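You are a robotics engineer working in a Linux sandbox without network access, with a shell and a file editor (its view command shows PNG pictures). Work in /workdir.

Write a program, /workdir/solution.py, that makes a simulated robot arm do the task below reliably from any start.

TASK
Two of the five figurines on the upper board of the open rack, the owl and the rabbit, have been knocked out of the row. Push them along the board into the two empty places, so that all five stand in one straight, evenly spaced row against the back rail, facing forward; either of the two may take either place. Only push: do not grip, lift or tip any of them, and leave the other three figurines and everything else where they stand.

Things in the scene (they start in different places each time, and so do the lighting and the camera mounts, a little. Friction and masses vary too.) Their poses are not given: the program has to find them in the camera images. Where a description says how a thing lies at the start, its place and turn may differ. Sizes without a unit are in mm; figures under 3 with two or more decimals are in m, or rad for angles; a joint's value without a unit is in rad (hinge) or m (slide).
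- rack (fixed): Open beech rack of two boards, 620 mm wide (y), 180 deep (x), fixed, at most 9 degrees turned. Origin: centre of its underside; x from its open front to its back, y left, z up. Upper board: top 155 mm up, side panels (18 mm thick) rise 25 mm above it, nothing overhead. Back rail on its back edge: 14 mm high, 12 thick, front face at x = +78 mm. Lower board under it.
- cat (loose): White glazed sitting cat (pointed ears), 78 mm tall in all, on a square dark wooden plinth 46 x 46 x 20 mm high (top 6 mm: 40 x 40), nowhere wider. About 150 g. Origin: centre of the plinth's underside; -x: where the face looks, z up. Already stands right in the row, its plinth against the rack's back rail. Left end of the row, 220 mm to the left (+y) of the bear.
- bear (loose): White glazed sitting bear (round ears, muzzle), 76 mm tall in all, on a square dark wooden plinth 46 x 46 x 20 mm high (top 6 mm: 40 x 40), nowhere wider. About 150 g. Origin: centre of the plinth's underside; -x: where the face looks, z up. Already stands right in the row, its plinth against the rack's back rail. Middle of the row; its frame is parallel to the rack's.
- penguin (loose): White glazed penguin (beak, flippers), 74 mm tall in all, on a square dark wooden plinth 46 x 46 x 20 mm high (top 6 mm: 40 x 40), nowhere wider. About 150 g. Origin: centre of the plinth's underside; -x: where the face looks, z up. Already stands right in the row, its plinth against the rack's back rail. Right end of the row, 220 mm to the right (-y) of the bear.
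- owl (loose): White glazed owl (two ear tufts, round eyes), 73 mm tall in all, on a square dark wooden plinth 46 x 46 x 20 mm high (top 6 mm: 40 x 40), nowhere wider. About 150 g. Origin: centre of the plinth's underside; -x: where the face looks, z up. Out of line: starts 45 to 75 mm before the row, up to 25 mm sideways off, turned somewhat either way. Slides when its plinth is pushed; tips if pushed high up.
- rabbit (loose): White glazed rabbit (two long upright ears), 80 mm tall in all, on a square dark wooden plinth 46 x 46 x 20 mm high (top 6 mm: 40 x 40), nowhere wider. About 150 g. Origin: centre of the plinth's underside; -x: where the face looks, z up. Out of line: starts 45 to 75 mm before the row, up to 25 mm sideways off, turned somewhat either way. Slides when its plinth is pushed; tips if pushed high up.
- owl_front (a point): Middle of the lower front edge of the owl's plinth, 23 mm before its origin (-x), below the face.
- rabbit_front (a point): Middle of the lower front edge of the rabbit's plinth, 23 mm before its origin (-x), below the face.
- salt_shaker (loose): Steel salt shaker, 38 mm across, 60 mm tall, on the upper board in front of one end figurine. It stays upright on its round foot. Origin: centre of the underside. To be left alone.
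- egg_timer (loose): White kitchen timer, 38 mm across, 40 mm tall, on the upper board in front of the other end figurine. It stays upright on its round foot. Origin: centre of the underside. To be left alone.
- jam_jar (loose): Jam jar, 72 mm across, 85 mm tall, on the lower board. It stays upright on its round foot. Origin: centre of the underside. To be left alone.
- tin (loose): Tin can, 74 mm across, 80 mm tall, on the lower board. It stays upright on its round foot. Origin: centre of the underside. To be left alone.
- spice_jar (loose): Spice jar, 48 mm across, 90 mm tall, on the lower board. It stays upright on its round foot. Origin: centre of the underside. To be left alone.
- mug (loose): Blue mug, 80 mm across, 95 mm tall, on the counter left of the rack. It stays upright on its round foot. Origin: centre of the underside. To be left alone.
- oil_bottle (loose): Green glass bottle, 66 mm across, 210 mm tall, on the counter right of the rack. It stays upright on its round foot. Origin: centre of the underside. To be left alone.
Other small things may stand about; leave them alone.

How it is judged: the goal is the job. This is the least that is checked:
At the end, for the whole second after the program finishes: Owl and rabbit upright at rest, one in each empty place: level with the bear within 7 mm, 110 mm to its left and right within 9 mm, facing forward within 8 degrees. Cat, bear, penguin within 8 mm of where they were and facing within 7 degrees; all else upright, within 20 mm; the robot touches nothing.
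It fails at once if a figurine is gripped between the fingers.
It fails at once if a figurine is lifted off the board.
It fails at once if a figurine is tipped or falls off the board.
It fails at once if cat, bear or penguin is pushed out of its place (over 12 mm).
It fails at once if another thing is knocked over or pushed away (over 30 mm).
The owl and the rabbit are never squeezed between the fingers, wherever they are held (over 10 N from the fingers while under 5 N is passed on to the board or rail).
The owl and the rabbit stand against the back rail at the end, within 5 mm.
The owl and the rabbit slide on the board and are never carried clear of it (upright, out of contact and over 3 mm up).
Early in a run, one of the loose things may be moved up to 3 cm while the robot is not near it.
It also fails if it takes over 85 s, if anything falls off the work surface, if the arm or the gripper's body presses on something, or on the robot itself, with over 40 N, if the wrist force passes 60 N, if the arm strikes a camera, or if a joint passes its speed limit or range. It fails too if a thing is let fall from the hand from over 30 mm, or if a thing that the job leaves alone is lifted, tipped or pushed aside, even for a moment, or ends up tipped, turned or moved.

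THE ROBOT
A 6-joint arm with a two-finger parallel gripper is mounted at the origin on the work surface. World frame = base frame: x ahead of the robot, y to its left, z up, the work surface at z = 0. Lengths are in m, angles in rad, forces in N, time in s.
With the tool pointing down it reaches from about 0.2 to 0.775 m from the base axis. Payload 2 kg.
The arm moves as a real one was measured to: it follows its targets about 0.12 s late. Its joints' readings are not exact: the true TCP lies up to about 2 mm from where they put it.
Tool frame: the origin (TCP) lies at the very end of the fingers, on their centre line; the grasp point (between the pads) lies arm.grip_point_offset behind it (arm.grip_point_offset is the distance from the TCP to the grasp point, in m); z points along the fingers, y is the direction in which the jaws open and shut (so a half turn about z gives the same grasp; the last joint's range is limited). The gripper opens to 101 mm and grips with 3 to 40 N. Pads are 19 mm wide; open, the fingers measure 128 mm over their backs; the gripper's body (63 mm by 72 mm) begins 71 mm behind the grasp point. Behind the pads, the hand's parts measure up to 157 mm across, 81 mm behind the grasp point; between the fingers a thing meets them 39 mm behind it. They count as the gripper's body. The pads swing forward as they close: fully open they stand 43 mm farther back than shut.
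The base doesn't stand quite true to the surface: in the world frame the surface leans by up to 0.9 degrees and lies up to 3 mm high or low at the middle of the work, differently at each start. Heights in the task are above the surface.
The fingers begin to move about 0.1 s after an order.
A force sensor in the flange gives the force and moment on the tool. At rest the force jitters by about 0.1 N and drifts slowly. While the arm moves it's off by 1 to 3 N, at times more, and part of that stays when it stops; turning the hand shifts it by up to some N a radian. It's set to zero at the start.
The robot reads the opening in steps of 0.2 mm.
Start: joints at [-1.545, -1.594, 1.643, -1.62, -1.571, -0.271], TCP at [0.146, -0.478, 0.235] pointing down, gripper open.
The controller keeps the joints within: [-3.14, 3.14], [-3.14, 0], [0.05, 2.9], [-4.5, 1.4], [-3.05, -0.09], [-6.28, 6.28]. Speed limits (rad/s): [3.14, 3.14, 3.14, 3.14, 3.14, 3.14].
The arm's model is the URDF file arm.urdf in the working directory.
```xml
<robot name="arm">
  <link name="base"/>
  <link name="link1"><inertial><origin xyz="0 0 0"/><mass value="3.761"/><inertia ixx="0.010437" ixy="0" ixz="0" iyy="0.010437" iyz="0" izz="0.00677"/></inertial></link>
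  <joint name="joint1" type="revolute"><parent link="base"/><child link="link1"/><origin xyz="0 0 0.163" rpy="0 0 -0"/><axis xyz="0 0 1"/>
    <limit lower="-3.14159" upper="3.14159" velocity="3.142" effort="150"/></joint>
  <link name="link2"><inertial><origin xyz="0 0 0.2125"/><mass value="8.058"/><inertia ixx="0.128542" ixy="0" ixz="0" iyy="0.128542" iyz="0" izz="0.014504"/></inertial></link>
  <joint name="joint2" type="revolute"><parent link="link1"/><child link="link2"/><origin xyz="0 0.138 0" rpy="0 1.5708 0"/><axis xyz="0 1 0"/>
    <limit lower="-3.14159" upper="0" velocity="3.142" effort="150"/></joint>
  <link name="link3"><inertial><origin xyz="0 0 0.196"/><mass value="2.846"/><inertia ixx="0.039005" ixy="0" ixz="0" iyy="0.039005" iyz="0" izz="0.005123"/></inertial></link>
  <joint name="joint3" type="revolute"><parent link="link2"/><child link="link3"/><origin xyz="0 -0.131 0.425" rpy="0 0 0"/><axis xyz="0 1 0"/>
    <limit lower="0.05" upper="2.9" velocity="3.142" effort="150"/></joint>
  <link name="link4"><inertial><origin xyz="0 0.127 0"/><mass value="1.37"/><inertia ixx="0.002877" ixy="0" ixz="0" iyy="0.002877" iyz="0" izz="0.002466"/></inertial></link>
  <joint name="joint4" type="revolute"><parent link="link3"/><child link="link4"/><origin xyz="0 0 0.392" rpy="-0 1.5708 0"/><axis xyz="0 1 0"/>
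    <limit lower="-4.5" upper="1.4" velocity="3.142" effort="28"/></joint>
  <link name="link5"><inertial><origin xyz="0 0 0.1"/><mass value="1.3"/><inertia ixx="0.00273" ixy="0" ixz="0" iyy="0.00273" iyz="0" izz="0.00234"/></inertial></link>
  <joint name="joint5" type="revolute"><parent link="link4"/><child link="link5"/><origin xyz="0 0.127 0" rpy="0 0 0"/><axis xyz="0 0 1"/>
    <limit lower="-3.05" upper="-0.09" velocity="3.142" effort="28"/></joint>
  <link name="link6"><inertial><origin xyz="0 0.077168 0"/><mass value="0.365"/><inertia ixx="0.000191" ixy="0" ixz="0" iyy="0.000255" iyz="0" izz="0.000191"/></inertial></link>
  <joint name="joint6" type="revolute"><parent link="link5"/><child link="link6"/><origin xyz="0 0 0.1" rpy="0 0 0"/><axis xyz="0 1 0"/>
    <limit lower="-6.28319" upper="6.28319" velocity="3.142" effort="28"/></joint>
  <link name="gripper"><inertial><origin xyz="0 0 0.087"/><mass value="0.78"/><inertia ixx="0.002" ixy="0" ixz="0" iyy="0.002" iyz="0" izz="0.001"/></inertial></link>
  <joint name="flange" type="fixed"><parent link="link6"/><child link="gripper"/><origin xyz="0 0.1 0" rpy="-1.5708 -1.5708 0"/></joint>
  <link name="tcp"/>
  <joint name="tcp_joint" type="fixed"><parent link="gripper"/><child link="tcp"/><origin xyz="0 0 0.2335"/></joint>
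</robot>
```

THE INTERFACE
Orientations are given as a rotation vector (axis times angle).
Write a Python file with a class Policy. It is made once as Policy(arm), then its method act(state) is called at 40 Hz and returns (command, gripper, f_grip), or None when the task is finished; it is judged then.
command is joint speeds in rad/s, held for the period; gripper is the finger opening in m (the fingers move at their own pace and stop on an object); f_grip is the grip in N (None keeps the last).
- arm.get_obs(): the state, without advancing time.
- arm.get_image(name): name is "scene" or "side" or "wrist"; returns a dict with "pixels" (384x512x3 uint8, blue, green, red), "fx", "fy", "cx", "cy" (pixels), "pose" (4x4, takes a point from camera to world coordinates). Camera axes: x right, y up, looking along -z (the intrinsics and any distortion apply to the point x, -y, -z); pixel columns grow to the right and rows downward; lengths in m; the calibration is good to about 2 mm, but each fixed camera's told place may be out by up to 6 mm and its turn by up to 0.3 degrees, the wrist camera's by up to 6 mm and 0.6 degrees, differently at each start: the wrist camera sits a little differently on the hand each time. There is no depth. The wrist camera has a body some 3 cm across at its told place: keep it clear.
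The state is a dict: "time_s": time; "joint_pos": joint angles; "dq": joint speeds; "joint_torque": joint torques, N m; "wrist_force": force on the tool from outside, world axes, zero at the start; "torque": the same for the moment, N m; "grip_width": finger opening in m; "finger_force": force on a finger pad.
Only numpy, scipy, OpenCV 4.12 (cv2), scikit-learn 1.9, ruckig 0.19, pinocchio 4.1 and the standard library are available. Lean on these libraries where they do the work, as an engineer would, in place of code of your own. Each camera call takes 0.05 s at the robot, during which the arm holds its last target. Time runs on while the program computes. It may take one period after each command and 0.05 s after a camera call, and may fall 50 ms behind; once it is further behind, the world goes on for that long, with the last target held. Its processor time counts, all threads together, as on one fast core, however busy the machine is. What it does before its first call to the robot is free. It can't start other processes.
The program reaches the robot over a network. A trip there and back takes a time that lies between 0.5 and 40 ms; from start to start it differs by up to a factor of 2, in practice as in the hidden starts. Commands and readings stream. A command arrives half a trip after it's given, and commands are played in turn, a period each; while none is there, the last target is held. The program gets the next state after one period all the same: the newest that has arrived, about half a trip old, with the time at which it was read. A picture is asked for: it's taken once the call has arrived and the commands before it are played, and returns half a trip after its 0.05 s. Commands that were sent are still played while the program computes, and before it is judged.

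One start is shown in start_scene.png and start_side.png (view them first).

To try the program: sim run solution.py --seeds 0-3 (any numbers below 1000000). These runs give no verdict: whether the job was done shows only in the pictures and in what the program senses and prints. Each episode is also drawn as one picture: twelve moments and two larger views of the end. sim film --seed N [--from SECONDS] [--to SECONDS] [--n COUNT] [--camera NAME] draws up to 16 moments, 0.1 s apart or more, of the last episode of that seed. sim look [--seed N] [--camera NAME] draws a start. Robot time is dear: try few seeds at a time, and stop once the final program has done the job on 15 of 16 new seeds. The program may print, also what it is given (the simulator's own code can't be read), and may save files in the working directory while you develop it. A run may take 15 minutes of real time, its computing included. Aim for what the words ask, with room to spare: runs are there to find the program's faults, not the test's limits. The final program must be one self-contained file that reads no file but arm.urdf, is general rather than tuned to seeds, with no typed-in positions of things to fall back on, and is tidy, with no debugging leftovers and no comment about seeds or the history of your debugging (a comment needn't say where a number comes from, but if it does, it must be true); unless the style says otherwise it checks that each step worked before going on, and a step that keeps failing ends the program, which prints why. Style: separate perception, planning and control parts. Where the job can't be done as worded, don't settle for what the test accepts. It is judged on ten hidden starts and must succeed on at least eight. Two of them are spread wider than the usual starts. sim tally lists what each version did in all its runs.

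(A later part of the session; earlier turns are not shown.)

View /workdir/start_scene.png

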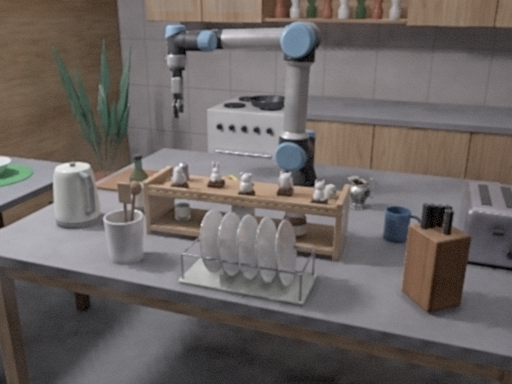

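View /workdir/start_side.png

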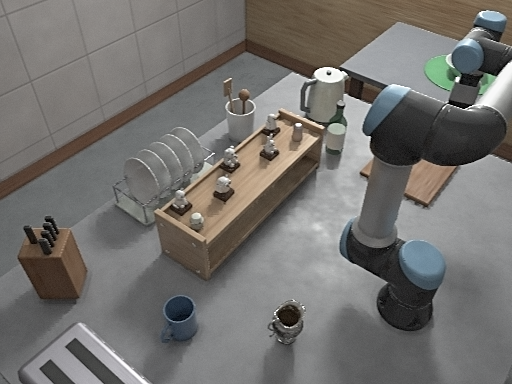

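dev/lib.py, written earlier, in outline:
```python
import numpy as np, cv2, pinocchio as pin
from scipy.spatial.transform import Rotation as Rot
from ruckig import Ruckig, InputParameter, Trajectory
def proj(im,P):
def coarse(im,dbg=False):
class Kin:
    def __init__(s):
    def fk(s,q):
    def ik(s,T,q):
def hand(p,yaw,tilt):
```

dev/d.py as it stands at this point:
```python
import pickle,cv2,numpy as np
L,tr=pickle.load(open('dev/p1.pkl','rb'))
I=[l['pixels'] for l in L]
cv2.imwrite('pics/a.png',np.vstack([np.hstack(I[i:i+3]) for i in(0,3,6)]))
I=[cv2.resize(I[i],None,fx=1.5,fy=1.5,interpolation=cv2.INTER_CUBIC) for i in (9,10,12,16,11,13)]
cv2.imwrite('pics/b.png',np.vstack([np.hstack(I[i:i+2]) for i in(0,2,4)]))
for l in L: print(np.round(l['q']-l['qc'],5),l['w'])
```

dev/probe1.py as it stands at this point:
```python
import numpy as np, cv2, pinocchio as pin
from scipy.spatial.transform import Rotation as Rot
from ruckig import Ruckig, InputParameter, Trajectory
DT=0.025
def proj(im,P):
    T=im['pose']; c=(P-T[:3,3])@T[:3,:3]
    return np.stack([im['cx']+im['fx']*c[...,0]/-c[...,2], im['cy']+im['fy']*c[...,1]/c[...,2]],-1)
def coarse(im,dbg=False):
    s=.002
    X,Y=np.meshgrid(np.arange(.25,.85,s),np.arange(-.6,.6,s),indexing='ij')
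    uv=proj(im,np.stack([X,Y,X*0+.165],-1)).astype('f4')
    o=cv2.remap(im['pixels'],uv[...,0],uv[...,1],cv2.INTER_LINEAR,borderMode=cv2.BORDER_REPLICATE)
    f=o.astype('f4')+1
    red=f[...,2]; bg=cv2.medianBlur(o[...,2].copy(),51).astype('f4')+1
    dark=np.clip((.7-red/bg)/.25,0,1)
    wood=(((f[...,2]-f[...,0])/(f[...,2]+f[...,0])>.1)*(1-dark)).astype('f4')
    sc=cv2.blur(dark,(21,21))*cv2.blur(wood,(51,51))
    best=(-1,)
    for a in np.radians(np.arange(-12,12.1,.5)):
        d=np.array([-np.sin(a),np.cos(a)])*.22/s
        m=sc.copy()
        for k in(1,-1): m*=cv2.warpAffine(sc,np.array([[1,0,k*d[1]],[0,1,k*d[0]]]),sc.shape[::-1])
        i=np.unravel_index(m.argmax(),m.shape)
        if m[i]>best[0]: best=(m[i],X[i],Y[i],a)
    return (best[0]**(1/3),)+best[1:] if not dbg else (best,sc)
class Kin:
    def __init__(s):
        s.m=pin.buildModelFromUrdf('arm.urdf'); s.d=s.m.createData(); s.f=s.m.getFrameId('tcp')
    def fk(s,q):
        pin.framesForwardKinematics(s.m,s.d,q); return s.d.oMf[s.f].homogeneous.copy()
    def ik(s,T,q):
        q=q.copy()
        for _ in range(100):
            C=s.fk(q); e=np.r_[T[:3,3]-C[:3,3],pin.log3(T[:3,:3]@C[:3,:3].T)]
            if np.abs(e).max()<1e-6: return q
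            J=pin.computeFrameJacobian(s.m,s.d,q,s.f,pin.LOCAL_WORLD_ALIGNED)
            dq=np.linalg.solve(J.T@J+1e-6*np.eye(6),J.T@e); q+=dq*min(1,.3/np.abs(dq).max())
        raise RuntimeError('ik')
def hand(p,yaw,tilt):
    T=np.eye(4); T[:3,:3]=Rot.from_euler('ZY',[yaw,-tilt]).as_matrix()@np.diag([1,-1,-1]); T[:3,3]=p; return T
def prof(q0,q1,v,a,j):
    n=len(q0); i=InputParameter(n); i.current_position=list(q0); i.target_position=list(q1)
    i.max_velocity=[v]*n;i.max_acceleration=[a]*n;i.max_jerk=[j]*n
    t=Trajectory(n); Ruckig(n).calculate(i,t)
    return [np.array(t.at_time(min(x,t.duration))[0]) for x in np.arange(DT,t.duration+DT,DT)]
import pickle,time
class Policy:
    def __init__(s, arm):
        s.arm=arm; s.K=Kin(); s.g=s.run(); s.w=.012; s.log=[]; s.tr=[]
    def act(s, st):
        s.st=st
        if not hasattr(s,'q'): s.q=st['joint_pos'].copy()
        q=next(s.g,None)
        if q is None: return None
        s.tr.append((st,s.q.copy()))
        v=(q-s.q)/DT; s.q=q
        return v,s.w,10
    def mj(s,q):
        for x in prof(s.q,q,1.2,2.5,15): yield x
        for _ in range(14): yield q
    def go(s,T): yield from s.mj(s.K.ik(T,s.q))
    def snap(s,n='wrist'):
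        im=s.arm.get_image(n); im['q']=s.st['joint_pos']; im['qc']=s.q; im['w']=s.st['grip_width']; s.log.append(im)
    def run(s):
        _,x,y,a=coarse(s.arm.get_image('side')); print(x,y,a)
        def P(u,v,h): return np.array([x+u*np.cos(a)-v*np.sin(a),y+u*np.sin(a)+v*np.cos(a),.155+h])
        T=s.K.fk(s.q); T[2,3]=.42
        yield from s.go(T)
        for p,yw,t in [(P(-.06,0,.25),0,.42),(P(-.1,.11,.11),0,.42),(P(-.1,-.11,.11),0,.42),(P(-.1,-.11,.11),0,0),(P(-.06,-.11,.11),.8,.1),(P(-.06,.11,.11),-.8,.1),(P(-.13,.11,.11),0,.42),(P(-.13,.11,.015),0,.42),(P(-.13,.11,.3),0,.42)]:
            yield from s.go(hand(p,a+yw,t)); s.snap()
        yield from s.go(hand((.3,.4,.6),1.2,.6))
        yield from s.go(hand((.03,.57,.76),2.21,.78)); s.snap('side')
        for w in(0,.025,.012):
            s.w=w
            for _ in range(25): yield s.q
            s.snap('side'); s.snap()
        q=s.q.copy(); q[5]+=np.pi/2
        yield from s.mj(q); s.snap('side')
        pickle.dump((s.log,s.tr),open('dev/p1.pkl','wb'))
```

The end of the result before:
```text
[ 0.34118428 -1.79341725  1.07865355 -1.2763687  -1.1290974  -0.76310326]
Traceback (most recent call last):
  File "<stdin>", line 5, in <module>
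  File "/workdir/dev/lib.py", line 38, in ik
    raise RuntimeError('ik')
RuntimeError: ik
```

```bash
cd /workdir; python - <<'E'
import sys; sys.path.insert(0,'dev')
from lib import *
K=Kin(); q=np.array([0.34118428,-1.79341725,1.07865355,-1.2763687,-1.1290974,-0.76310326])
for p,y,t in [((.05,.6,.72),1.7,.9),((.05,.6,.72),2.0,.8),((0.0,.62,.72),2.21,.7)]: 
    try: print(K.ik(hand(p,y,t),q))
    except Exception as e: print(e)
print(K.fk(np.array([0.55797826,-2.00450779,1.16568312,-1.66940971,-0.65888373,-0.52601217])))
E
```

```text
[ 0.93852461 -1.64308492  0.87257669 -1.53976762 -0.99977636 -0.53492712]
[ 0.86564795 -1.35206909  0.32941435 -0.95866407 -0.86306315 -0.98083483]
ik
[[ 5.22431922e-09  1.00000000e+00  4.08599279e-09  5.00000000e-02]
 [ 3.62357755e-01 -5.70137755e-09  9.32039086e-01  4.99999999e-01]
 [ 9.32039086e-01 -3.38867863e-09 -3.62357755e-01  7.99999998e-01]
 [ 0.00000000e+00  0.00000000e+00  0.00000000e+00  1.00000000e+00]]
```

```bash
cd /workdir; sed -i 's/hand((.03,.57,.76),2.21,.78)/hand((.03,.6,.74),1.75,.95)/' dev/probe1.py; python - <<'E' && sim run dev/probe1.py --seeds 1 && python dev/d.py
import sys; sys.path.insert(0,'dev')
from lib import *
K=Kin(); q=np.array([0.34118428,-1.79341725,1.07865355,-1.2763687,-1.1290974,-0.76310326])
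print(K.ik(hand((.03,.6,.74),1.75,.95),q))
E
```

View /workdir/pics/a.png

View /workdir/pics/b.png

```text
[ 0.93735083 -1.64996314  0.86157205 -1.548181   -0.93895369 -0.55085288]
seed 1: stopped at 19.47 s: the program stopped with an error, or used up its computing time (19.47 s)
  peaks (forces smoothed over 0.04 s; joint_speed as a share of its limit): {'wrist_N': 1.49, 'joint_speed': 0.38}
  printed:
    Traceback (most recent call last):
      File "/workdir/dev/probe1.py", line 53, in act
        q=next(s.g,None)
      File "/workdir/dev/probe1.py", line 72, in run
        yield from s.go(hand((.03,.57,.83),2.21,.78)); s.snap('side')
        ^^^^^^^^^^^^^^^^^^^^^^^^^^^^^^^^^^^^^^^^^^^^^
      File "/workdir/dev/probe1.py", line 61, in go
        def go(s,T): yield from s.mj(s.K.ik(T,s.q))
                                     ~~~~~~^^^^^^^
      File "/workdir/dev/probe1.py", line 38, in ik
        raise RuntimeError('ik')
    RuntimeError: ik
    0.6140000000000003 0.14000000000000068 0.13962634015954636
seed 1 drawn, picture: /workdir/pics/film_6_1.png
1 run
Traceback (most recent call last):
  File "/workdir/dev/d.py", line 2, in <module>
    L,tr=pickle.load(open('dev/p1.pkl','rb'))
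                     ~~~~^^^^^^^^^^^^^^^^^^^
FileNotFoundError: [Errno 2] No such file or directory: 'dev/p1.pkl'
```

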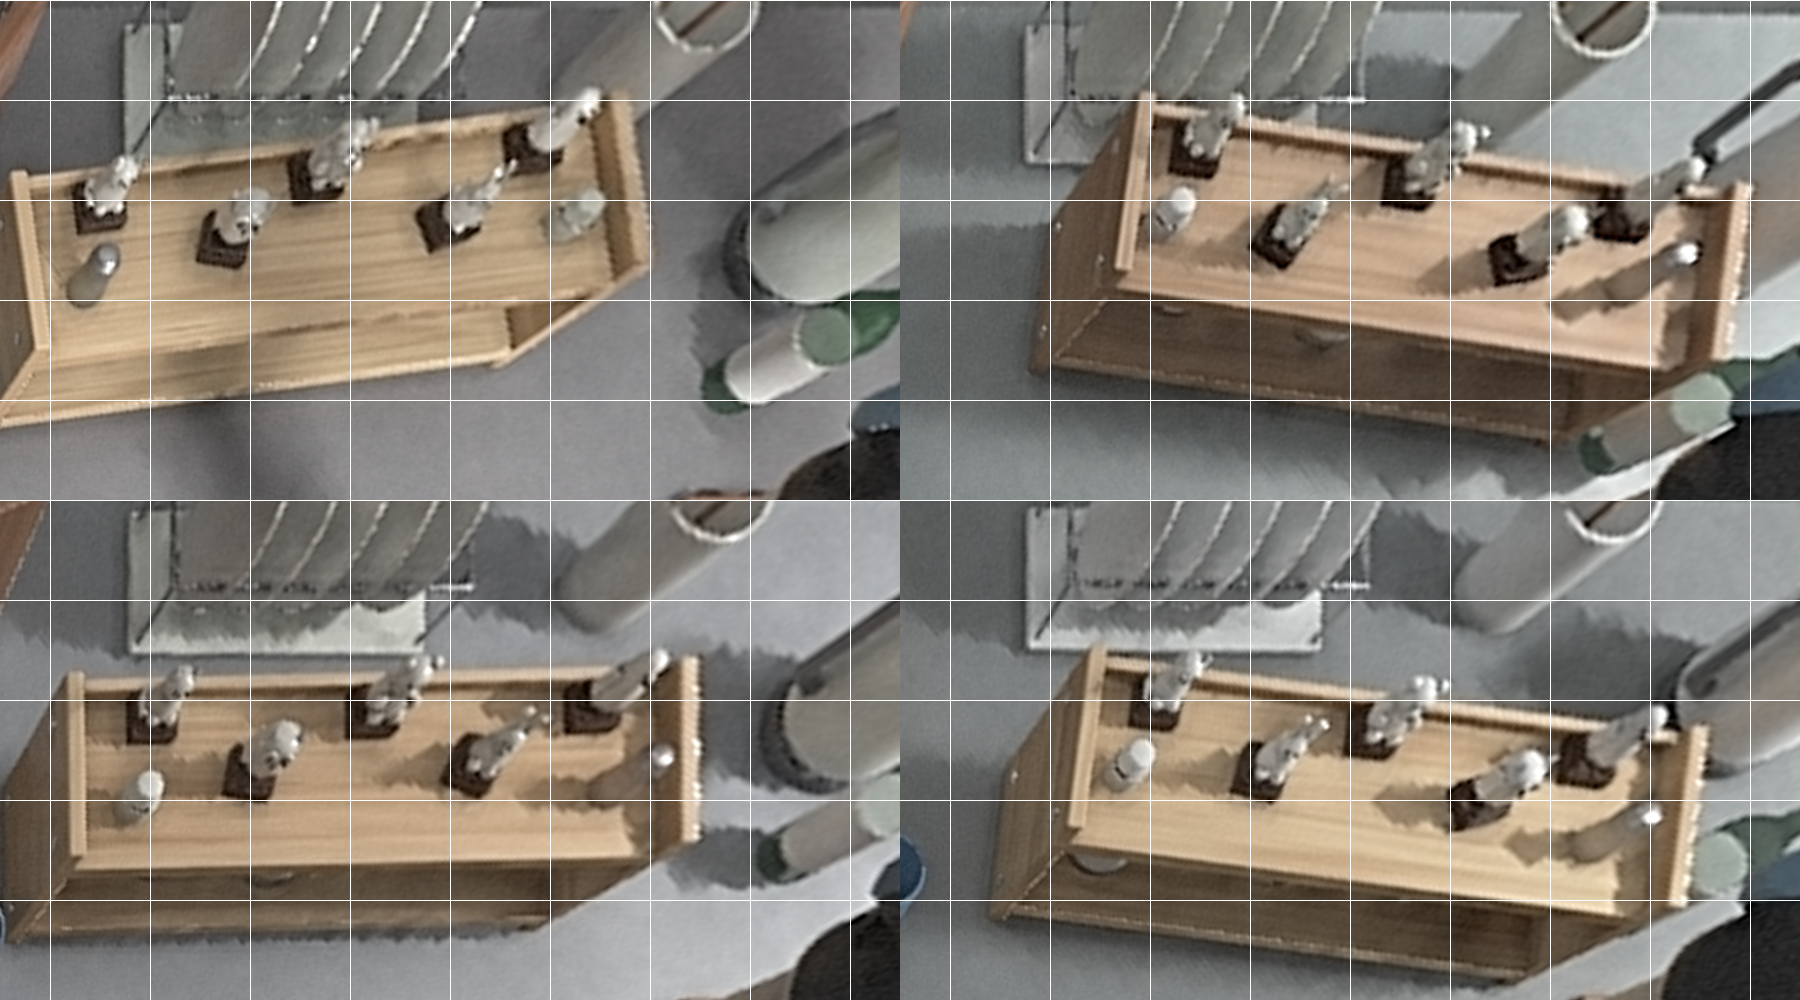

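```text
The path /workdir/pics/b.png does not exist. Please provide a valid path.
```

```bash
cd /workdir; sed -i 's/hand((.03,.57,.83),2.21,.78)/hand((.03,.6,.74),1.75,.95)/; s/(.3,.4,.7)/(.3,.4,.6)/' dev/probe1.py; grep -q '(.03,.6,.74)' dev/probe1.py && grep -q '(.3,.4,.6)' dev/probe1.py && sim run dev/probe1.py --seeds 1 && python dev/d.py
```

```text
seed 1: ran (26.87 s)
  peaks (forces smoothed over 0.04 s; joint_speed as a share of its limit): {'wrist_N': 1.49, 'joint_speed': 0.38}
  printed:
    0.6140000000000003 0.14000000000000068 0.13962634015954636
seed 1 drawn, picture: /workdir/pics/film_7_1.png
1 run
[ 0.e+00  1.e-05 -2.e-05  3.e-05 -1.e-05 -1.e-05] 0.012
[-0.e+00  0.e+00 -1.e-05  3.e-05  2.e-05 -3.e-05] 0.012
[ 1.e-05  1.e-05 -0.e+00 -2.e-05 -2.e-05  2.e-05] 0.012
[-0.e+00 -0.e+00  2.e-05 -3.e-05  2.e-05 -2.e-05] 0.012
[ 1.e-05  1.e-05 -0.e+00  1.e-05 -1.e-05  3.e-05] 0.012
[ 1.e-05 -1.e-05  1.e-05  1.e-05  1.e-05 -3.e-05] 0.012
[ 1.e-05 -0.e+00 -2.e-05  3.e-05 -0.e+00  2.e-05] 0.012
[-0.e+00  0.e+00 -1.e-05  3.e-05 -0.e+00 -0.e+00] 0.012
[ 1.e-05 -0.e+00  2.e-05 -3.e-05 -0.e+00 -0.e+00] 0.012
[-1.e-05 -0.e+00  2.e-05  3.e-05 -2.e-05 -2.e-05] 0.012
[ 1.e-05 -0.e+00  0.e+00  0.e+00  0.e+00 -1.e-05] -0.0
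[ 1.e-05 -0.e+00  0.e+00  0.e+00  0.e+00 -1.e-05] -0.0
[-1.e-05 -0.e+00  0.e+00  0.e+00  0.e+00 -1.e-05] 0.025
[-1.e-05 -0.e+00  0.e+00  0.e+00  0.e+00 -1.e-05] 0.025
[-1.e-05 -0.e+00  0.e+00  0.e+00  0.e+00 -1.e-05] 0.012
[-1.e-05 -0.e+00  0.e+00  0.e+00  0.e+00 -1.e-05] 0.012
[-1.e-05 -0.e+00  0.e+00  0.e+00  0.e+00 -3.e-05] 0.012
```

View /workdir/pics/a.png

View /workdir/pics/b.png

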